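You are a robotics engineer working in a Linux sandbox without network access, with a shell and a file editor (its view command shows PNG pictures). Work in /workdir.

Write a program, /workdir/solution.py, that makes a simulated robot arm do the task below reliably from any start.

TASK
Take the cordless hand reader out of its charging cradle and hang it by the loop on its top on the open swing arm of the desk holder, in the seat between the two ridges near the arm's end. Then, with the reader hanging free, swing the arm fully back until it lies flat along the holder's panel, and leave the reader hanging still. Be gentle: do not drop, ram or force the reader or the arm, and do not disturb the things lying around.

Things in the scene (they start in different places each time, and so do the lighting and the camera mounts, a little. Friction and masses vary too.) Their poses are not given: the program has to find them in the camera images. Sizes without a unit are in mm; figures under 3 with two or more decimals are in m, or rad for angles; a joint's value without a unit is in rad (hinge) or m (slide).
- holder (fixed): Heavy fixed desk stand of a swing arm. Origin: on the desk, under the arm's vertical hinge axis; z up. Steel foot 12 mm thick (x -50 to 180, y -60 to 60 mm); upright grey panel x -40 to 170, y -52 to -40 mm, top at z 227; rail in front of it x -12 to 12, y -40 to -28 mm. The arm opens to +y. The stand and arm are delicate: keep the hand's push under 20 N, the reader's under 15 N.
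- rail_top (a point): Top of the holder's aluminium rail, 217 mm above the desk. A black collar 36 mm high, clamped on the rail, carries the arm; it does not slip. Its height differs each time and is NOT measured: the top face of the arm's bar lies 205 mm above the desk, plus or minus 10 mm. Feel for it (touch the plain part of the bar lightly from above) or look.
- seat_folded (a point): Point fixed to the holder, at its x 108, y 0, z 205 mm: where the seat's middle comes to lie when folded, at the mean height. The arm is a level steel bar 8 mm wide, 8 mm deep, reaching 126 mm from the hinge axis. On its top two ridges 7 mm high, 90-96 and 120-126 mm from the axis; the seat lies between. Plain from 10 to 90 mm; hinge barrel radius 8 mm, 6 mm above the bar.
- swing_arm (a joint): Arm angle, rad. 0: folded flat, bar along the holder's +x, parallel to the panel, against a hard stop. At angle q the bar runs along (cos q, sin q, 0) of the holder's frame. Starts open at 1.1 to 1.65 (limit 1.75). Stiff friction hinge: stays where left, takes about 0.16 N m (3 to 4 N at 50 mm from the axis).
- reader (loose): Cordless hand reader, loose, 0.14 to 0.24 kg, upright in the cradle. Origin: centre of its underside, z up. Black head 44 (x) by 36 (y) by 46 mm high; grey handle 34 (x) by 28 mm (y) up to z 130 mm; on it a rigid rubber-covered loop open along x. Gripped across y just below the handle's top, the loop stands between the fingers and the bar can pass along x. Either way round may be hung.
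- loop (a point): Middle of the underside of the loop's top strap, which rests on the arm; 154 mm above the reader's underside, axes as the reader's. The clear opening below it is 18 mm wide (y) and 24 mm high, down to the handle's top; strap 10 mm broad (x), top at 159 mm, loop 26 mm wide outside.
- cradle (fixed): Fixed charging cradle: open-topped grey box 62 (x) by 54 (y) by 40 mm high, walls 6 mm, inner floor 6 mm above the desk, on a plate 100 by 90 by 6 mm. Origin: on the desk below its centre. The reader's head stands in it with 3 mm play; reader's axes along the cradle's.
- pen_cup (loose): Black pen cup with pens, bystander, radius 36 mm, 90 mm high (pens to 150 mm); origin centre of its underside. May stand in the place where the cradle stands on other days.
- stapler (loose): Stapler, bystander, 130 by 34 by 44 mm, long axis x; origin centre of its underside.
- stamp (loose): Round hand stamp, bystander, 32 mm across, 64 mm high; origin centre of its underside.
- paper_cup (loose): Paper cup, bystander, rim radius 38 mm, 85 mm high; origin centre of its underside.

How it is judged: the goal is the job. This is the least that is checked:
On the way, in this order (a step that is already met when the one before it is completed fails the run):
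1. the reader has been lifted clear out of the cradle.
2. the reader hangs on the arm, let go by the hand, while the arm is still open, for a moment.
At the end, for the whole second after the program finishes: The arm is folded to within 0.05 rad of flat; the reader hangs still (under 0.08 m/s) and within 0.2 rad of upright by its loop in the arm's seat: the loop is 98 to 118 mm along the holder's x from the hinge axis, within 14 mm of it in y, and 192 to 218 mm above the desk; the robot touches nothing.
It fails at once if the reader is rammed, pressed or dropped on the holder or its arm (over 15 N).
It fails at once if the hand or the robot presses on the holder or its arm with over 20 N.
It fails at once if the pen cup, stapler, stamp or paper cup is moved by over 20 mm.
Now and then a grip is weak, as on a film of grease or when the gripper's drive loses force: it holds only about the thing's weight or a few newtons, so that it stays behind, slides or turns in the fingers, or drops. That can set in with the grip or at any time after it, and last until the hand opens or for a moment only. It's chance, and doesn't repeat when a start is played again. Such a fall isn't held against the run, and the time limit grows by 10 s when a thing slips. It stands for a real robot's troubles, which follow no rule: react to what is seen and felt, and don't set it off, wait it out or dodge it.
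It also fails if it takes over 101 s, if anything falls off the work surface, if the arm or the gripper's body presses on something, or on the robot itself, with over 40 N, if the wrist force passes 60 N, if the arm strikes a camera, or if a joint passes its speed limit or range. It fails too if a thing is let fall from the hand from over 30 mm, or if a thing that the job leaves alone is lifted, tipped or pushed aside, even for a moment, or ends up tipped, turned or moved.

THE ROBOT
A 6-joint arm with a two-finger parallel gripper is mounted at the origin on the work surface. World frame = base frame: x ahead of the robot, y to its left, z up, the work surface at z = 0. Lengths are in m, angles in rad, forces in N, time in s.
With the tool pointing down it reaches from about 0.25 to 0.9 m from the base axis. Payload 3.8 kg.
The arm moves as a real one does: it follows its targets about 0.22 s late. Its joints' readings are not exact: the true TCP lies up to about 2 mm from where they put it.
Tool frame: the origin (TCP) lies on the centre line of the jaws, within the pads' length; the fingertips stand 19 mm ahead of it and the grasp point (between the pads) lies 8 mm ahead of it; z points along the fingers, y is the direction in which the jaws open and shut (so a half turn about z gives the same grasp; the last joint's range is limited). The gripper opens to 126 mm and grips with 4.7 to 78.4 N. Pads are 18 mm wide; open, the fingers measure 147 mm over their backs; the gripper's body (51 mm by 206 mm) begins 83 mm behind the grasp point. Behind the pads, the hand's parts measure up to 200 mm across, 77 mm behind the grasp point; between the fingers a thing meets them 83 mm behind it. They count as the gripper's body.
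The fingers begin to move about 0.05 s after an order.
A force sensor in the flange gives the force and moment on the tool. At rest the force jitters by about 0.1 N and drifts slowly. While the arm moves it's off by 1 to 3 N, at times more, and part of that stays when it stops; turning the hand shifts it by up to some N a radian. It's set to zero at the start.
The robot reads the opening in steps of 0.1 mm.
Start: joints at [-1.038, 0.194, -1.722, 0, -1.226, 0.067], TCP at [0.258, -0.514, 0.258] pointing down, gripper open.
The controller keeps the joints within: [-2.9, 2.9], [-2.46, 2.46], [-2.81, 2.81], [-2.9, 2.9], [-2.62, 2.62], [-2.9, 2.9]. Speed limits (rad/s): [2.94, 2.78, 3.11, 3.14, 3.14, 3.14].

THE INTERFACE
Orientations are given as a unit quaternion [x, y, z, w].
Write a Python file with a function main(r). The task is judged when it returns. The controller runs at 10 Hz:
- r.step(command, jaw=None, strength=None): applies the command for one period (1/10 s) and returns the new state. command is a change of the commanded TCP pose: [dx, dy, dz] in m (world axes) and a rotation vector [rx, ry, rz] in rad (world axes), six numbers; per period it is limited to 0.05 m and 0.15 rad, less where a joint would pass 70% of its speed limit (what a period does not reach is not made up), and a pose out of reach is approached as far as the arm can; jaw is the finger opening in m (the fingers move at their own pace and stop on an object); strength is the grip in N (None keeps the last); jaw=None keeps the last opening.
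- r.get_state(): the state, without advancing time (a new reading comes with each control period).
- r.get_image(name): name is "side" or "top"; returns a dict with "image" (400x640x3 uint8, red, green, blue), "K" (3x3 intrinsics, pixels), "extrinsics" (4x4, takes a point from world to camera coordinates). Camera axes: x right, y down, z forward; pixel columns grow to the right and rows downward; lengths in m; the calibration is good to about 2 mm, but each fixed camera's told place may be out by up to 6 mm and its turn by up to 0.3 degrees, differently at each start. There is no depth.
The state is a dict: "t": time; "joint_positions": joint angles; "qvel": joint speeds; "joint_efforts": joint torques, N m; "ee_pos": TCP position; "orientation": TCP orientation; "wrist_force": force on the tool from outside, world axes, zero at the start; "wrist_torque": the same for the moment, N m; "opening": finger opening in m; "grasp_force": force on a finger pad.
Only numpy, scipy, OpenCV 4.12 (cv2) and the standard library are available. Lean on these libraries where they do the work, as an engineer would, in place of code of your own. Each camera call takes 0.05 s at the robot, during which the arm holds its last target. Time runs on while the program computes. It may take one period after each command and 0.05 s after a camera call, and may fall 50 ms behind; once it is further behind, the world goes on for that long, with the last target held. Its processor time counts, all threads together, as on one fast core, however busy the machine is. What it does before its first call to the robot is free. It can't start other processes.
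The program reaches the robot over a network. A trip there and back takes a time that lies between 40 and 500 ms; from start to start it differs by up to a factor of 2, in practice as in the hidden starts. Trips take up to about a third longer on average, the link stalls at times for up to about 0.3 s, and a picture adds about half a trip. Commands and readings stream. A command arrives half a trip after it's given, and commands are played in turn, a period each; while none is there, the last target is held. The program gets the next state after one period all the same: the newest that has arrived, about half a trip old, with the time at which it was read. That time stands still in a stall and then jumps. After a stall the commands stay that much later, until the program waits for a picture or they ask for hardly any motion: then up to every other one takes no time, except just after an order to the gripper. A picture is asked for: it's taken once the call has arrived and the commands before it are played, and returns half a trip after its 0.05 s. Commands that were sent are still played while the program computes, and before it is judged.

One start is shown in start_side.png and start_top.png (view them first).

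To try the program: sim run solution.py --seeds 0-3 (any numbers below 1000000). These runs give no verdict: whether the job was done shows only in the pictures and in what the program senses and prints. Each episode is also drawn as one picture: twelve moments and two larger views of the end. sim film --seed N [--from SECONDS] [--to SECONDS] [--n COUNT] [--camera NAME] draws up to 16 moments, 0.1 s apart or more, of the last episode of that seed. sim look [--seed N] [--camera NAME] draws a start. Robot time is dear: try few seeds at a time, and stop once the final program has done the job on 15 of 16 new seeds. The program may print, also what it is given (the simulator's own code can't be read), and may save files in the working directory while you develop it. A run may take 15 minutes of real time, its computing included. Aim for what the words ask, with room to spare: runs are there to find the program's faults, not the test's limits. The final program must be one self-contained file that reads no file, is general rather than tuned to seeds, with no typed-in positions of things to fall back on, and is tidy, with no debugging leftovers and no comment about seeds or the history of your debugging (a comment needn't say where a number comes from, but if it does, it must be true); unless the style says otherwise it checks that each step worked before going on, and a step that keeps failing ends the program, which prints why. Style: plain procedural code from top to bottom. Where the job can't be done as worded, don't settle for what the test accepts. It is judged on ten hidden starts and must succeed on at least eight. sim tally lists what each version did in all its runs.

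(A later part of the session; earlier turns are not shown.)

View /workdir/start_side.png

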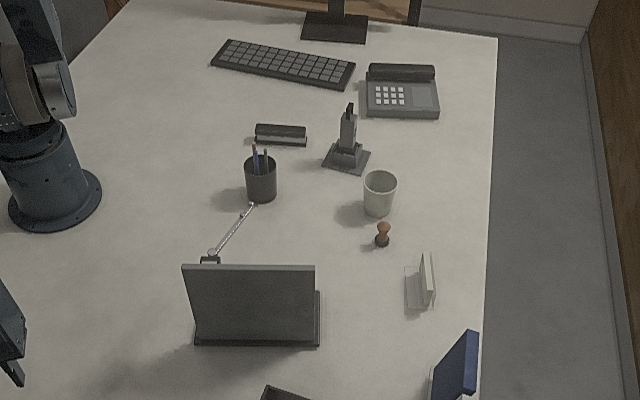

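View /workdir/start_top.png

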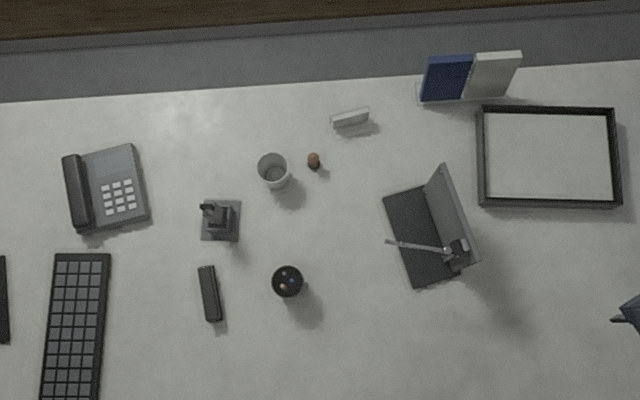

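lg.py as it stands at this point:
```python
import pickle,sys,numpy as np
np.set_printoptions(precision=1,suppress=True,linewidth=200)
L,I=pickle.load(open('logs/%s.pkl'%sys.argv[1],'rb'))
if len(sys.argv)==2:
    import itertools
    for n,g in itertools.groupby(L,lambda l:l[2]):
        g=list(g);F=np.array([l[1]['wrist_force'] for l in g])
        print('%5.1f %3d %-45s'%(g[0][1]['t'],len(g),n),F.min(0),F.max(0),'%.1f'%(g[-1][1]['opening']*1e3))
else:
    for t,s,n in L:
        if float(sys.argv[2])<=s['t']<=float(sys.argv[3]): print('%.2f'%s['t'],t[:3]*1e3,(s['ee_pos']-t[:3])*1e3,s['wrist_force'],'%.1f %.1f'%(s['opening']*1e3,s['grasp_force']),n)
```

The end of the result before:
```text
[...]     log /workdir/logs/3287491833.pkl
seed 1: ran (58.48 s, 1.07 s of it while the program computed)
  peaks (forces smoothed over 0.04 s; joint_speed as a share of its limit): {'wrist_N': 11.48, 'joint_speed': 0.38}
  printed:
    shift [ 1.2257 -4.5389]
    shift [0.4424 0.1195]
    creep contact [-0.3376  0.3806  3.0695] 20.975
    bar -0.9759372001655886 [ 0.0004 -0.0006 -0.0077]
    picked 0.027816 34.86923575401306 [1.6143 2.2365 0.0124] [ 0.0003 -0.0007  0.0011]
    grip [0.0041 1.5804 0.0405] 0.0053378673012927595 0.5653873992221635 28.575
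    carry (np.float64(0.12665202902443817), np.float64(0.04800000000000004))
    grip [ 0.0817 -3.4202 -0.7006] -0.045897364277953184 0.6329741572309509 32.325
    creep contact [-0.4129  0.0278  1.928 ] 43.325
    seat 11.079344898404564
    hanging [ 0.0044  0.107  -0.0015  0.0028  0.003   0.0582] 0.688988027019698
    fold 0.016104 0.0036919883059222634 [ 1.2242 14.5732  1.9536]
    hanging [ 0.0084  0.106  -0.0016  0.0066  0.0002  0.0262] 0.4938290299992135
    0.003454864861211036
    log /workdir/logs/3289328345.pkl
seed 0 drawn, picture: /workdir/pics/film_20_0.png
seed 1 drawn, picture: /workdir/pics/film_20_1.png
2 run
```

View /workdir/pics/film_20_0.png

```bash
cd /workdir; python3 lg.py 3287491833; python3 lg.py 3287491833 17.5 19;  python3 lg.py 3287491833 39.5 41.5;python3 lg.py 3289328345 43 56
```

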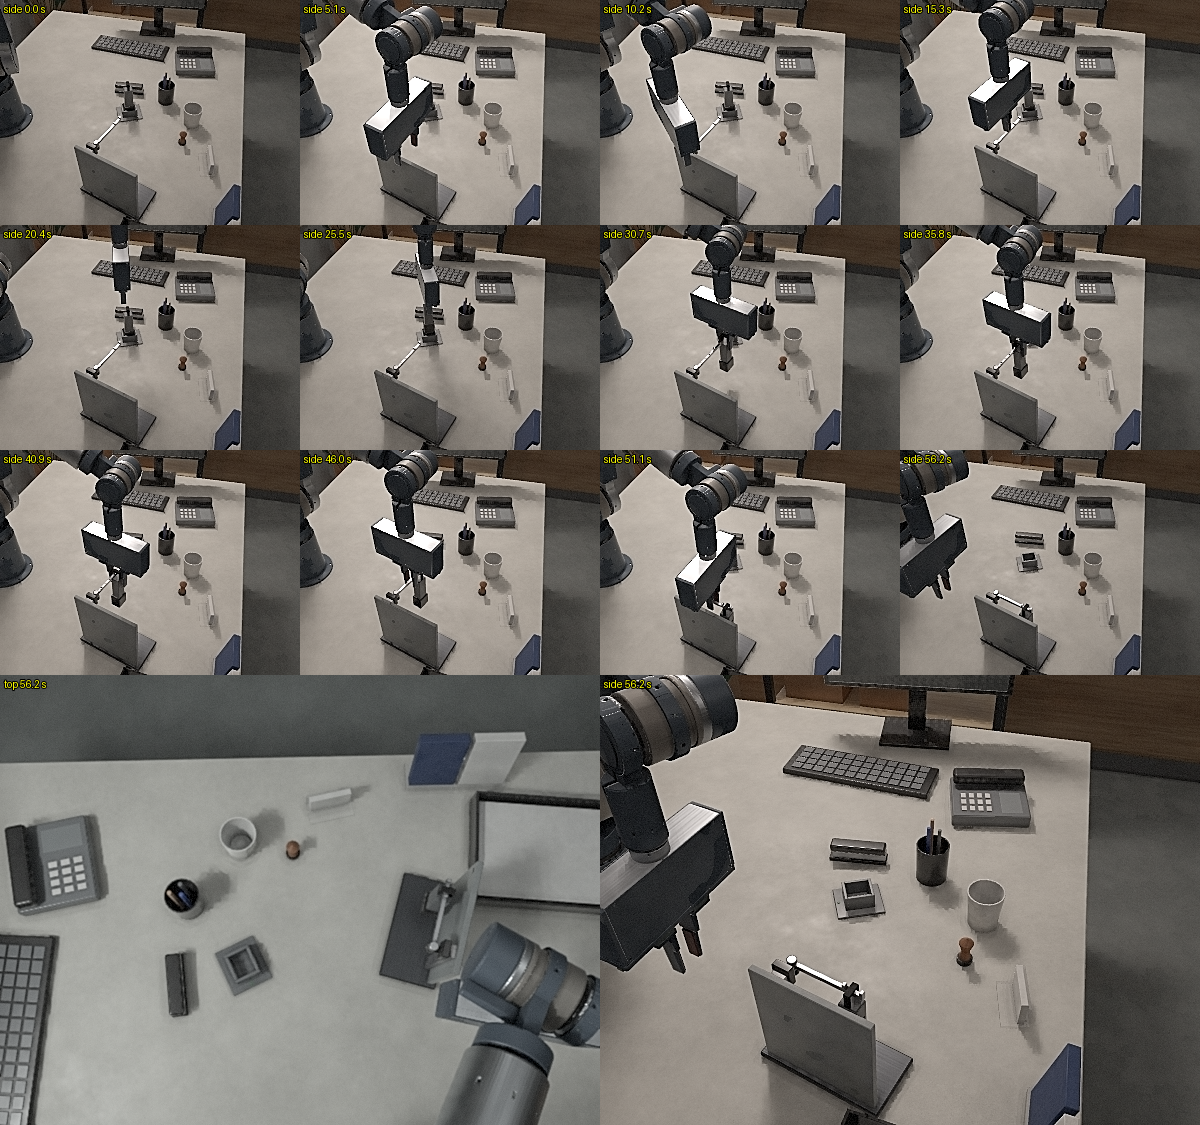

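```text
  1.6   4 calibrate/feel_panel/move_over/move_to_height/move/follow/step [-0.5  0.1 -1.1] [0.2 0.3 0.1] 126.1
  2.0  22 calibrate/feel_panel/move_over/move/follow/step [-4.2 -1.1 -1.4] [0.1 0.8 0.5] 70.0
  4.2  12 calibrate/feel_panel/move_to_height/move/follow/step [-4.5 -1.3 -0.6] [-3.6 -0.6  0.4] 70.0
  5.4   5 calibrate/feel_panel/settle/step              [-4.  -0.9 -0. ] [-3.9 -0.3  0.2] 70.0
  5.9   7 calibrate/feel_panel/close_gently/step        [-6.6 -9.8 -0.3] [-3.9 -0.6  0.1] 44.8
  6.6   4 calibrate/feel_panel/close_gently/wait/step   [-6.7 -9.8 -0.3] [-6.4 -9.5 -0.1] 44.8
  7.0   2 calibrate/feel_panel/wait/step                [-6.7 -9.6 -0.2] [-4.1 -1.3  0.1] 49.7
  7.2   5 calibrate/feel_panel/move_over/move_to_height/move/follow/step [-4.2 -0.7 -1.7] [-3.5 -0.3  0.3] 60.8
  7.7  16 calibrate/feel_panel/move_over/move/follow/step [-6.6 -5.  -0.9] [-3.6 -0.1  0.6] 100.0
  9.3  12 calibrate/feel_panel/move_to_height/move/follow/step [-6.4 -5.7 -0.3] [-5.4 -4.6  0.6] 100.0
 10.5   5 calibrate/feel_panel/settle/step              [-6.1 -5.5  0. ] [-5.7 -4.9  0.8] 100.0
 11.0   7 calibrate/feel_panel/close_gently/step        [-11.   -5.4   0.1] [-5.8  2.4  4.4] 73.2
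 11.7   4 calibrate/feel_panel/close_gently/wait/step   [-11.1   2.9   5.4] [-10.7   3.1   5.8] 72.6
 12.1   2 calibrate/feel_panel/wait/step                [-11.   -4.9   0.1] [-6.   2.9  5.5] 77.5
 12.3   5 feel_bar/move_over/move_to_height/move/follow/step [-6.5 -5.6 -1.2] [-5.8 -4.8  0.1] 88.6
 12.8  16 feel_bar/move_over/move/follow/step           [-6.8 -5.6 -0.6] [-4.2 -1.2  0.9] 0.5
 14.4   8 feel_bar/move_to_height/move/follow/step      [-4.4 -1.6 -0.7] [-3.6 -0.2  0.9] 0.5
 15.2   5 feel_bar/creep/settle/step                    [-4.4 -1.  -0.2] [-3.7 -0.3  0.1] 0.5
 15.7  26 feel_bar/creep/step                           [-4.5 -1.1 -0.3] [-3.5 -0.2  3.6] 0.5
 18.3   1 feel_bar/recoil/step                          [-5.1  0.3  6.3] [-5.1  0.3  6.3] 0.5
 18.4   5 pick/move_over/move_to_height/move/follow/step [-5.7 -0.6 -1. ] [-3.5  0.7  8.2] 0.5
 18.9  18 pick/move_over/move/follow/step               [-6.3 -3.4 -1.2] [-3.3 -0.4  0.5] 60.0
 20.7  17 pick/move_to_height/move/follow/step          [-6.5 -4.1 -0.5] [-5.5 -2.5  0.9] 60.0
 22.4   5 pick/settle/step                              [-6.2 -3.9 -0.1] [-5.7 -3.2  0.1] 60.0
 22.9   7 pick/close_gently/step                        [-6.  -3.9 -0.1] [-5.8 -3.5  0.3] 28.1
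 23.6   4 pick/close_gently/wait/step                   [-6.  -3.6 -0.1] [-5.9 -3.5  0.4] 28.1
 24.0   1 pick/step                                     [-6.1 -3.7  0.2] [-6.1 -3.7  0.2] 28.1
 24.1   3 pick/wait/step                                [-5.9 -4.1 -0.4] [-5.7 -3.8 -0.3] 27.8
 24.4  13 pick/move_to_height/move/follow/step          [-6.2 -4.1 -3.4] [-3.6 -2.3 -0.4] 27.8
 25.7   5 hang/see_grip/settle/step                     [-6.4 -3.6 -1.9] [-5.9 -3.4 -1.5] 27.8
 26.4  23 hang/follow/step                              [-6.9 -7.5 -2.8] [-5.  -3.  -1.1] 27.8
 28.7   6 hang/see_grip/settle/step                     [-5.8 -7.7 -2.1] [-4.8 -7.  -1.2] 27.8
 29.5   6 hang/follow/step                              [-5.3 -7.5 -1.9] [-5.  -6.9 -1.7] 27.8
 30.1   8 hang/creep/settle/step                        [-5.3 -7.9 -2.1] [-4.8 -7.2 -1.4] 27.8
 30.9  59 hang/creep/step                               [-5.5 -7.9 -2.1] [-4.6 -6.7 -1.1] 27.8
 36.8   2 hang/creep/settle/step                        [-5.2 -7.2 -1.9] [-5.  -6.8 -1.6] 27.8
 37.0  35 hang/creep/step                               [-5.5 -8.  -1.9] [-4.4 -6.8  0.7] 27.8
 40.5   6 hang/wait/step                                [-6.5 -7.4  0. ] [-5.3 -7.   4.6] 54.8
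 41.1  15 hang/move_to_height/move/follow/step          [-5.7 -8.1 -1. ] [-4.4 -7.   0.5] 56.0
 42.9   5 fold/move_over/move/follow/step               [-5.2 -7.5 -0.2] [-4.4 -6.4  0.6] 22.1
 43.4  13 fold/move_to_height/move/follow/step          [-5.4 -7.8 -0.5] [-4.8 -6.7  1.2] 22.0
 44.7   8 fold/move/follow/step                         [-5.6 -8.  -0.3] [-4.8 -7.4  0.4] 22.0
 45.5  52 fold/follow/step                              [-10.   -7.5  -2.4] [-1.5  2.1  0.5] 22.1
 50.7   2 fold/settle/step                              [-1.6  1.8 -0.2] [-1.2  2.3  0.1] 22.1
 50.9   8 fold/close_gently/step                        [-1.8  1.6 -0.1] [0.2 5.1 0.3] 16.2
 51.7   4 fold/close_gently/wait/step                   [0.9 7.7 0.2] [1.1 7.9 0.5] 15.7
 52.1   3 fold/wait/step                                [-4.1 -0.7 -0.4] [1.  7.9 0.5] 24.0
 52.4  11 fold/move_to_height/move/follow/step          [-4.5 -1.4 -1. ] [-3.6 -0.3  0.4] 26.0
 53.5  12 park/move_over/move/follow/step               [-4.8 -1.2 -0.7] [-2.9 -0.1  0.6] 26.0
17.58 [ 498.4 -148.   232.1] [ 0.4 -0.6  2.2] [-4.1 -1.1 -0.2] 0.5 0.0 feel_bar/creep/step
17.68 [ 498.4 -148.   231.7] [ 0.4 -0.6  2.2] [-4.4 -0.9 -0.3] 0.5 0.0 feel_bar/creep/step
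17.78 [ 498.4 -148.   231.4] [ 0.4 -0.6  2.2] [-4.2 -0.8 -0.1] 0.5 0.0 feel_bar/creep/step
17.88 [ 498.4 -148.   231. ] [ 0.4 -0.6  2.2] [-4.2 -0.6 -0.2] 0.5 0.0 feel_bar/creep/step
17.98 [ 498.4 -148.   230.7] [ 0.4 -0.6  2.2] [-4.1 -0.6 -0. ] 0.5 0.0 feel_bar/creep/step
18.08 [ 498.4 -148.   230.3] [ 0.4 -0.6  2.2] [-3.7 -0.5  0.4] 0.5 0.3 feel_bar/creep/step
18.18 [ 498.4 -148.   230. ] [ 0.4 -0.6  2.4] [-4.5 -0.2  3.6] 0.5 1.8 feel_bar/creep/step
18.28 [ 498.4 -148.   240. ] [ 0.4 -0.7 -7.7] [-5.1  0.3  6.3] 0.5 3.2 feel_bar/recoil/step
18.38 [ 498.4 -148.   243.6] [  0.5  -0.7 -11.4] [-5.5  0.7  8.2] 0.5 4.0 pick/move_over/move_to_height/move/follow/step
18.48 [ 498.4 -148.   252.3] [  0.5  -0.7 -20.1] [-5.7  0.3  8.2] 0.5 4.1 pick/move_over/move_to_height/move/follow/step
18.58 [ 498.4 -148.   262.7] [ -0.5  -0.4 -30.1] [-3.5 -0.6 -0.3] 0.5 0.0 pick/move_over/move_to_height/move/follow/step
18.68 [ 498.4 -148.   271.4] [ -2.6   0.  -34.3] [-4.6 -0.3 -1. ] 0.5 0.0 pick/move_over/move_to_height/move/follow/step
18.78 [ 498.4 -148.   275. ] [ -1.2  -0.3 -27. ] [-3.8 -0.3  0.1] 0.5 0.0 pick/move_over/move_to_height/move/follow/step
18.88 [ 498.2 -145.3  275. ] [  0.7  -3.4 -14.6] [-3.3 -0.4  0.1] 0.5 0.0 pick/move_over/move/follow/step
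18.98 [ 497.6 -137.7  275. ] [  1.9 -11.2  -5.5] [-3.9 -0.8 -0.1] 5.4 0.0 pick/move_over/move/follow/step
39.53 [514.9 -97.7 180.9] [ 0.4 -0.6  2.5] [-5.1 -7.2 -1.5] 27.8 35.0 hang/creep/step
39.63 [514.9 -97.7 180.5] [ 0.4 -0.6  2.5] [-5.  -7.1 -1.2] 27.8 35.0 hang/creep/step
39.73 [514.9 -97.7 180.2] [ 0.4 -0.6  2.5] [-5.  -7.3 -1.1] 27.8 35.0 hang/creep/step
39.83 [514.9 -97.7 179.8] [ 0.4 -0.6  2.5] [-4.9 -7.1 -1.3] 27.8 35.0 hang/creep/step
39.93 [514.9 -97.7 179.4] [ 0.4 -0.6  2.5] [-5.  -7.1 -1. ] 27.8 35.0 hang/creep/step
40.03 [514.9 -97.7 179. ] [ 0.4 -0.6  2.5] [-5.  -7.  -1.6] 27.8 35.0 hang/creep/step
40.13 [514.9 -97.7 178.6] [ 0.4 -0.6  2.5] [-5.1 -7.2 -1.8] 27.8 35.0 hang/creep/step
40.23 [514.9 -97.7 178.2] [ 0.4 -0.6  2.5] [-5.  -7.4 -1.6] 27.8 35.0 hang/creep/step
40.33 [514.9 -97.7 177.8] [ 0.4 -0.6  2.5] [-4.9 -7.4 -1.8] 27.8 35.0 hang/creep/step
40.43 [514.9 -97.7 177.4] [ 0.4 -0.6  2.6] [-5.5 -7.3  0.7] 27.8 35.0 hang/creep/step
40.53 [514.9 -97.7 177.4] [ 0.5 -0.6  2.4] [-5.9 -7.2  2.4] 27.8 35.0 hang/wait/step
40.63 [514.9 -97.7 177.4] [ 0.5 -0.6  2.1] [-6.5 -7.   4.6] 27.8 35.0 hang/wait/step
40.73 [514.9 -97.7 177.4] [ 0.5 -0.6  1.5] [-5.4 -7.4  0.4] 31.5 0.0 hang/wait/step
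40.83 [514.9 -97.7 177.4] [ 0.3 -0.6  1.1] [-5.3 -7.   0. ] 32.0 0.0 hang/wait/step
40.93 [514.9 -97.7 177.4] [ 0.3 -0.6  1. ] [-5.4 -7.1  0.4] 45.9 0.0 hang/wait/step
41.03 [514.9 -97.7 177.4] [ 0.3 -0.6  1. ] [-5.6 -7.   0.4] 54.8 0.0 hang/wait/step
41.13 [514.9 -97.7 178.6] [ 0.3 -0.6 -0.2] [-5.4 -7.   0.4] 55.9 0.0 hang/move_to_height/move/follow/step
41.23 [514.9 -97.7 182.1] [ 0.3 -0.6 -3.7] [-5.4 -7.3  0.3] 56.0 0.0 hang/move_to_height/move/follow/step
41.33 [514.9 -97.7 187.5] [ 0.3 -0.6 -9.1] [-5.4 -7.   0.4] 56.0 0.0 hang/move_to_height/move/follow/step
41.43 [514.9 -97.7 194.5] [  0.3  -0.6 -16.1] [-5.3 -7.1  0.2] 56.0 0.0 hang/move_to_height/move/follow/step
43.02 [474.  -44.  168.7] [ 0.4 -0.6  2.3] [-3.   5.9 -1. ] 27.8 34.9 hang/creep/step
43.12 [474.  -44.  168.3] [ 0.4 -0.6  2.3] [-2.9  6.  -1.1] 27.8 34.9 hang/creep/step
43.23 [474.  -44.  167.9] [ 0.4 -0.6  2.3] [-3.1  6.5 -1.1] 27.8 34.9 hang/creep/step
43.33 [474.  -44.  167.5] [ 0.4 -0.6  2.4] [-3.   6.2  0.9] 27.8 34.9 hang/creep/step
43.42 [474.  -44.  167.5] [ 0.5 -0.6  2.2] [-3.3  6.4  2.8] 27.8 34.9 hang/wait/step
43.52 [474.  -44.  167.5] [ 0.6 -0.6  1.8] [-2.4  6.2  0.3] 30.4 0.0 hang/wait/step
43.62 [474.  -44.  167.5] [ 0.4 -0.6  1.3] [-2.4  6.2  0.2] 31.8 0.0 hang/wait/step
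43.73 [474.  -44.  167.5] [ 0.3 -0.6  1.1] [-2.3  5.9 -0.1] 36.8 0.0 hang/wait/step
43.83 [474.  -44.  167.5] [ 0.3 -0.6  1.1] [-2.1  5.9  0.2] 52.5 0.0 hang/wait/step
43.92 [474.  -44.  167.5] [ 0.3 -0.6  1.1] [-2.1  5.8  0.4] 55.5 0.0 hang/wait/step
44.02 [474.  -44.  168.7] [ 0.3 -0.6 -0.2] [-2.2  6.   0.2] 56.0 0.0 hang/move_to_height/move/follow/step
44.12 [474.  -44.  172.1] [ 0.3 -0.6 -3.6] [-2.2  6.   0.1] 56.0 0.0 hang/move_to_height/move/follow/step
44.23 [474.  -44.  177.4] [ 0.3 -0.6 -8.9] [-2.3  6.   0.1] 56.0 0.0 hang/move_to_height/move/follow/step
44.33 [474.  -44.  184.3] [  0.3  -0.6 -15.7] [-2.4  5.8  0.1] 56.0 0.0 hang/move_to_height/move/follow/step
44.42 [474.  -44.  192.5] [ -1.6  -0.6 -23.7] [-2.6  6.  -0.1] 56.0 0.0 hang/move_to_height/move/follow/step
44.52 [474.  -44.  201.5] [ -3.3  -0.5 -28.7] [-2.7  5.8 -0.9] 56.0 0.0 hang/move_to_height/move/follow/step
44.62 [474.  -44.  211.2] [ -1.6  -0.6 -29.4] [-1.9  5.9  0. ] 56.0 0.0 hang/move_to_height/move/follow/step
44.73 [474.  -44.  221.3] [  0.   -0.6 -29.3] [-2.7  6.1 -0.4] 56.0 0.0 hang/move_to_height/move/follow/step
44.83 [474.  -44.  231.3] [  0.4  -0.6 -29.6] [-2.1  5.7 -0.4] 56.0 0.0 hang/move_to_height/move/follow/step
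44.92 [474. -44. 241.] [  0.4  -0.6 -29.7] [-2.5  6.1 -0.5] 56.0 0.0 hang/move_to_height/move/follow/step
45.02 [474.  -44.  250.1] [  0.5  -0.6 -28.9] [-2.2  6.  -0.6] 56.0 0.0 hang/move_to_height/move/follow/step
45.12 [474.  -44.  258.2] [  0.6  -0.6 -27.1] [-2.4  6.4  0.2] 56.0 0.0 hang/move_to_height/move/follow/step
45.23 [474.  -44.  265.1] [  0.6  -0.6 -24.4] [-2.4  5.7 -0.2] 56.0 0.0 hang/move_to_height/move/follow/step
45.33 [474.  -44.  270.4] [  0.6  -0.6 -20.7] [-2.2  6.3 -0.3] 56.0 0.0 hang/move_to_height/move/follow/step
45.42 [474.  -44.  273.8] [  0.6  -0.6 -16.1] [-2.6  6.1  0.3] 56.0 0.0 hang/move_to_height/move/follow/step
45.52 [474. -44. 275.] [  0.6  -0.6 -10.5] [-2.7  6.   0. ] 56.0 0.0 hang/move_to_height/move/follow/step
45.83 [473.9 -48.8 275. ] [ 0.6  4.2 -0. ] [-2.2  5.8 -0. ] 56.0 0.0 fold/move_over/move/follow/step
45.93 [473.5 -60.2 275. ] [ 0.8 15.6  0.4] [-2.6  6.7  0.1] 51.1 0.0 fold/move_over/move/follow/step
46.03 [473.  -73.8 275. ] [ 1.1 27.7  0.7] [-2.6  6.7 -0.1] 31.6 0.0 fold/move_over/move/follow/step
46.13 [472.6 -85.2 275. ] [ 1.4 33.8  1.2] [-2.3  7.4 -0. ] 23.2 0.0 fold/move_over/move/follow/step
46.23 [472.5 -90.  275. ] [ 1.5 28.9  2.2] [-2.4  7.   0.4] 22.1 0.0 fold/move_over/move/follow/step
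46.33 [472.5 -90.  274.1] [ 1.3 17.1  4.6] [-2.4  5.9  0.5] 22.0 0.0 fold/move_to_height/move/follow/step
46.43 [472.5 -90.  271.5] [1.  7.3 7.6] [-3.   6.2  0.3] 22.0 0.0 fold/move_to_height/move/follow/step
46.53 [472.5 -90.  267.5] [ 0.4  1.9 10.2] [-2.4  5.9  0.5] 22.0 0.0 fold/move_to_height/move/follow/step
46.63 [472.5 -90.  262.4] [-0.1  0.2 13.6] [-2.7  5.8 -0. ] 22.0 0.0 fold/move_to_height/move/follow/step
46.73 [472.5 -90.  256.5] [ 0.5 -0.2 18.1] [-2.7  5.9  0.4] 22.0 0.0 fold/move_to_height/move/follow/step
46.83 [472.5 -90.  250. ] [ 2.6 -0.4 21.8] [-2.   6.   0.6] 22.0 0.0 fold/move_to_height/move/follow/step
46.93 [472.5 -90.  243.3] [ 1.8 -0.3 22.4] [-2.8  6.4  0.9] 22.0 0.0 fold/move_to_height/move/follow/step
47.03 [472.5 -90.  236.5] [ 0.8 -0.2 22.1] [-2.8  6.3  0.7] 22.0 0.0 fold/move_to_height/move/follow/step
47.13 [472.5 -90.  230. ] [ 0.5 -0.2 21.8] [-2.6  6.2  0.5] 22.0 0.0 fold/move_to_height/move/follow/step
47.23 [472.5 -90.  224.1] [ 0.5 -0.2 21.1] [-2.3  6.1  0.7] 22.0 0.0 fold/move_to_height/move/follow/step
47.33 [472.5 -90.  219. ] [ 0.4 -0.6 19.5] [-2.7  5.9  1. ] 22.0 0.0 fold/move_to_height/move/follow/step
47.43 [472.5 -90.  215.1] [ 0.3 -0.8 17.1] [-2.3  5.6  1.1] 22.0 0.0 fold/move_to_height/move/follow/step
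47.53 [472.5 -90.  212.5] [ 0.3 -0.8 13.8] [-2.1  6.1  0.9] 22.0 0.0 fold/move_to_height/move/follow/step
47.63 [472.5 -90.  211.5] [ 0.2 -0.8  9.7] [-2.4  5.8  0.3] 22.0 0.0 fold/move_to_height/move/follow/step
47.73 [472.8 -90.  211.5] [-0.1 -1.   5.8] [-2.5  6.5  0.5] 22.0 0.0 fold/move/follow/step
47.83 [473.6 -90.  211.5] [-0.9 -1.1  3.2] [-2.4  6.3  0.8] 22.0 0.0 fold/move/follow/step
47.93 [474.7 -90.1 211.5] [-1.9 -1.1  2. ] [-2.1  6.1  0.5] 22.0 0.0 fold/move/follow/step
48.03 [476.  -90.1 211.5] [-2.9 -1.1  1.5] [-2.2  6.2  1. ] 22.0 0.0 fold/move/follow/step
48.13 [477.2 -90.1 211.5] [-4.2 -1.1  0.7] [-2.1  6.   0.6] 22.0 0.0 fold/move/follow/step
48.23 [478.4 -90.2 211.5] [-5.5 -1.1 -0.4] [-2.1  6.2  0.8] 22.0 0.0 fold/move/follow/step
48.33 [479.2 -90.2 211.5] [-6.2 -1.  -1.4] [-2.6  6.1  0.6] 22.0 0.0 fold/move/follow/step
48.43 [479.5 -90.2 211.5] [-4.4 -1.3 -0.8] [-2.7  6.2  0.1] 22.0 0.0 fold/move/follow/step
48.53 [479.6 -90.2 211.5] [-2.1 -1.5  0.3] [-2.2  5.9  0.5] 22.0 0.0 fold/follow/step
48.63 [479.9 -90.3 211.5] [-1.4 -1.6  0.7] [-6.2  7.1 -0.1] 22.0 1.5 fold/follow/step
48.73 [480.5 -90.3 211.5] [-1.6 -1.5  0.6] [-6.2  7.9  1.6] 22.1 1.6 fold/follow/step
48.83 [481.2 -90.5 211.5] [-2.  -1.4  0.7] [-5.8  8.3 -0.4] 22.1 1.6 fold/follow/step
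48.93 [482.2 -90.6 211.5] [-2.4 -1.3  0.7] [-5.6  8.3 -1.2] 22.1 1.6 fold/follow/step
49.03 [483.3 -90.8 211.5] [-2.9 -1.2  0.8] [-5.8  6.8 -1.4] 22.1 1.6 fold/follow/step
49.13 [484.6 -91.1 211.5] [-3.3 -1.   0.9] [-5.6  5.5 -1.8] 22.1 1.6 fold/follow/step
49.23 [486.  -91.5 211.5] [-3.6 -0.8  1. ] [-5.4  5.8 -1.7] 22.1 1.5 fold/follow/step
49.33 [487.6 -91.9 211.5] [-3.9 -0.6  1.2] [-5.4  4.7 -1.6] 22.1 1.5 fold/follow/step
49.43 [489.3 -92.4 211.5] [-4.2 -0.2  1.2] [-5.6  4.2 -1. ] 22.1 1.5 fold/follow/step
49.53 [491.1 -92.9 211.5] [-4.4  0.2  1.3] [-5.1  4.5 -0.2] 22.1 1.5 fold/follow/step
49.63 [493.1 -93.6 211.5] [-4.6  0.7  1.3] [-5.9  4.5  0.2] 22.1 1.5 fold/follow/step
49.73 [495.  -94.4 211.5] [-4.8  1.3  1.3] [-5.3  3.9  0.3] 22.1 1.5 fold/follow/step
49.83 [497.1 -95.3 211.5] [-4.9  2.   1.3] [-5.5  4.4  0.4] 22.1 1.5 fold/follow/step
49.93 [499.2 -96.3 211.5] [-5.   2.7  1.2] [-5.2  4.9  0.4] 22.1 1.5 fold/follow/step
50.03 [501.3 -97.4 211.5] [-4.9  3.6  1.2] [-5.1  5.6  0.1] 22.1 1.4 fold/follow/step
50.13 [503.4 -98.7 211.5] [-4.8  4.6  1.2] [-5.2  4.8  0.2] 22.1 1.4 fold/follow/step
50.23 [ 505.5 -100.   211.5] [-4.5  5.7  1.2] [-4.9  5.1  0.2] 22.1 1.4 fold/follow/step
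50.33 [ 507.6 -101.5  211.5] [-4.3  6.8  1.2] [-5.   5.6  0.3] 22.1 1.4 fold/follow/step
50.43 [ 509.7 -103.1  211.5] [-4.   7.2  1.2] [-4.6  5.9  0.7] 22.1 1.4 fold/follow/step
50.53 [ 511.7 -104.7  211.5] [-3.8  7.5  1.2] [-3.5  5.4  0.3] 22.1 1.3 fold/follow/step
50.63 [ 513.7 -106.5  211.5] [-3.9  7.9  1.2] [-4.2  5.7  0.4] 22.1 1.4 fold/follow/step
50.73 [ 515.5 -108.3  211.5] [-3.7  8.2  1.2] [-4.4  5.4  0.6] 22.1 1.4 fold/follow/step
50.83 [ 517.3 -110.2  211.5] [-3.5  8.5  1.2] [-4.1  6.2  0.7] 22.1 1.4 fold/follow/step
50.93 [ 519.  -112.2  211.5] [-3.2  8.7  1.2] [-3.5  6.4  0.8] 22.1 1.4 fold/follow/step
51.03 [ 520.6 -114.2  211.5] [-2.9  9.   1.2] [-4.4  6.1  0.7] 22.1 1.4 fold/follow/step
51.13 [ 522.1 -116.2  211.5] [-2.6  9.1  1.2] [-3.9  6.6  0.4] 22.1 1.4 fold/follow/step
51.23 [ 523.5 -118.2  211.5] [-2.2  9.2  1.2] [-3.6  6.5  0.2] 22.1 1.4 fold/follow/step
51.33 [ 524.7 -120.3  211.5] [-1.9  9.3  1.2] [-3.6  6.4  0.7] 22.1 1.4 fold/follow/step
51.43 [ 525.9 -122.3  211.5] [-1.5  9.3  1.2] [-3.2  6.6  0.7] 22.1 1.4 fold/follow/step
51.53 [ 526.9 -124.3  211.5] [-1.1  9.3  1.2] [-2.6  5.8  0.5] 22.1 1.4 fold/follow/step
51.63 [ 527.8 -126.2  211.5] [-0.7  9.2  1.2] [-2.6  6.3  0.8] 22.1 1.3 fold/follow/step
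51.73 [ 528.6 -128.   211.5] [-0.3  9.1  1.2] [-2.8  6.6  0.5] 22.1 1.3 fold/follow/step
51.83 [ 529.3 -129.8  211.5] [0.  8.9 1.2] [-2.7  6.2  1.3] 22.1 1.3 fold/follow/step
51.93 [ 529.9 -131.5  211.5] [0.4 8.6 1.2] [-2.7  6.6  0.3] 22.1 1.3 fold/follow/step
52.03 [ 530.4 -133.   211.5] [0.8 8.1 1.3] [ 0.8  8.8 -0.4] 22.1 1.4 fold/follow/step
52.13 [ 530.9 -134.5  211.5] [0.8 6.7 1.4] [ 1.   8.6 -0.1] 22.1 1.5 fold/follow/step
52.23 [ 531.2 -135.7  211.5] [0.3 5.1 1.4] [1.4 8.3 0.4] 22.1 1.5 fold/follow/step
52.33 [ 531.5 -136.8  211.5] [0.  4.2 1.3] [1.6 8.4 0.7] 22.1 1.5 fold/follow/step
52.43 [ 531.8 -137.8  211.5] [-0.1  3.3  1.3] [1.5 9.  0.7] 22.1 1.6 fold/follow/step
52.53 [ 531.9 -138.5  211.5] [-0.1  2.5  1.2] [2.  8.4 1. ] 22.1 1.6 fold/follow/step
52.63 [ 532.  -139.1  211.5] [-0.   1.9  1.2] [1.6 7.7 1. ] 22.1 1.5 fold/follow/step
52.73 [ 532.1 -139.4  211.5] [0.1 1.3 1.1] [1.8 8.4 1. ] 22.1 1.5 fold/follow/step
52.83 [ 532.1 -139.5  211.5] [0.2 0.6 1.1] [2.  8.3 0.9] 22.1 1.5 fold/follow/step
52.93 [ 532.1 -139.5  211.5] [0.3 0.1 1.1] [2.1 8.4 1. ] 22.1 1.5 fold/settle/step
53.03 [ 532.1 -139.5  211.5] [ 0.4 -0.3  1.1] [2.  8.3 1.1] 22.1 1.5 fold/settle/step
53.13 [ 532.1 -139.5  211.5] [ 0.4 -0.4  1.1] [2.1 8.3 1.2] 22.1 1.5 fold/settle/step
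53.23 [ 532.1 -139.5  211.5] [ 0.4 -0.5  1.1] [2.  8.2 1. ] 22.1 1.4 fold/close_gently/step
53.33 [ 532.1 -139.5  211.5] [ 0.4 -0.5  1.1] [2.3 8.4 1.3] 21.4 1.5 fold/close_gently/step
53.43 [ 532.1 -139.5  211.5] [ 0.4 -0.5  1.1] [1.9 8.1 1.2] 20.4 1.5 fold/close_gently/step
53.53 [ 532.1 -139.5  211.5] [ 0.4 -0.5  1.1] [2.1 8.4 1.3] 19.4 1.5 fold/close_gently/step
53.63 [ 532.1 -139.5  211.5] [ 0.4 -0.5  1.1] [2.1 8.4 1.2] 18.4 1.5 fold/close_gently/step
53.73 [ 532.1 -139.5  211.5] [ 0.4 -0.5  1.1] [2.1 8.3 1.2] 17.4 1.5 fold/close_gently/step
53.83 [ 532.1 -139.5  211.5] [ 0.3 -0.4  1.1] [ 1.6 12.7  1.7] 16.5 3.7 fold/close_gently/step
53.93 [ 532.1 -139.5  211.5] [ 0.3 -0.4  1. ] [ 1.4 14.7  1.8] 16.1 4.8 fold/close_gently/wait/step
54.03 [ 532.1 -139.5  211.5] [ 0.3 -0.4  1. ] [ 1.2 14.6  1.8] 16.1 4.8 fold/close_gently/wait/step
54.13 [ 532.1 -139.5  211.5] [ 0.3 -0.4  1. ] [ 1.3 14.9  1.9] 16.1 4.8 fold/close_gently/wait/step
54.23 [ 532.1 -139.5  211.5] [ 0.3 -0.4  1. ] [ 1.2 14.6  2. ] 16.1 4.8 fold/close_gently/wait/step
54.33 [ 532.1 -139.5  211.5] [ 0.3 -0.4  1. ] [ 1.4 14.6  2. ] 16.1 4.8 fold/wait/step
54.43 [ 532.1 -139.5  211.5] [ 0.3 -0.5  1. ] [1.  5.2 0.4] 20.7 0.0 fold/wait/step
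54.53 [ 532.1 -139.5  211.5] [ 0.3 -0.8  1.1] [0.9 4.5 0.2] 25.4 0.0 fold/wait/step
54.63 [ 532.1 -139.5  212.8] [ 0.2 -0.9 -0.2] [1.  4.4 0.3] 25.9 0.0 fold/move_to_height/move/follow/step
54.73 [ 532.1 -139.5  216.2] [ 0.2 -0.9 -3.6] [0.9 4.5 0.4] 26.0 0.0 fold/move_to_height/move/follow/step
54.83 [ 532.1 -139.5  221.5] [ 0.1 -0.9 -8.8] [1.2 4.2 0.1] 26.0 0.0 fold/move_to_height/move/follow/step
54.93 [ 532.1 -139.5  228. ] [ -0.3  -0.8 -14.6] [ 1.1  4.6 -0.2] 26.0 0.0 fold/move_to_height/move/follow/step
55.03 [ 532.1 -139.5  235.4] [ -0.4  -0.8 -20.2] [ 1.4  4.6 -0. ] 26.0 0.0 fold/move_to_height/move/follow/step
55.13 [ 532.1 -139.5  243.3] [ -0.5  -0.7 -24.4] [ 1.2  4.7 -0.3] 26.0 0.0 fold/move_to_height/move/follow/step
55.23 [ 532.1 -139.5  251.1] [ -0.2  -0.8 -25. ] [ 1.1  4.3 -0.6] 26.0 0.0 fold/move_to_height/move/follow/step
55.33 [ 532.1 -139.5  258.5] [  0.2  -0.9 -23.7] [1.7 4.6 0.4] 26.0 0.0 fold/move_to_height/move/follow/step
55.43 [ 532.1 -139.5  265.1] [  0.5  -0.9 -21.7] [0.8 3.8 0.9] 26.0 0.0 fold/move_to_height/move/follow/step
55.53 [ 532.1 -139.5  270.3] [  0.5  -0.9 -19. ] [ 1.3  4.1 -0. ] 26.0 0.0 fold/move_to_height/move/follow/step
55.63 [ 532.1 -139.5  273.8] [  0.5  -0.9 -15.3] [ 0.9  4.6 -0.3] 26.0 0.0 fold/move_to_height/move/follow/step
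55.73 [ 532.1 -139.5  275. ] [  0.5  -0.9 -10.2] [0.9 4.4 0.2] 26.0 0.0 fold/move_to_height/move/follow/step
55.83 [ 529.6 -142.2  275. ] [ 3.1  1.7 -5. ] [1.1 4.2 0. ] 26.0 0.0 park/move_over/move/follow/step
55.93 [ 522.4 -149.5  275. ] [10.3  9.1 -1.6] [ 0.9  4.7 -0. ] 26.0 0.0 park/move_over/move/follow/step
```

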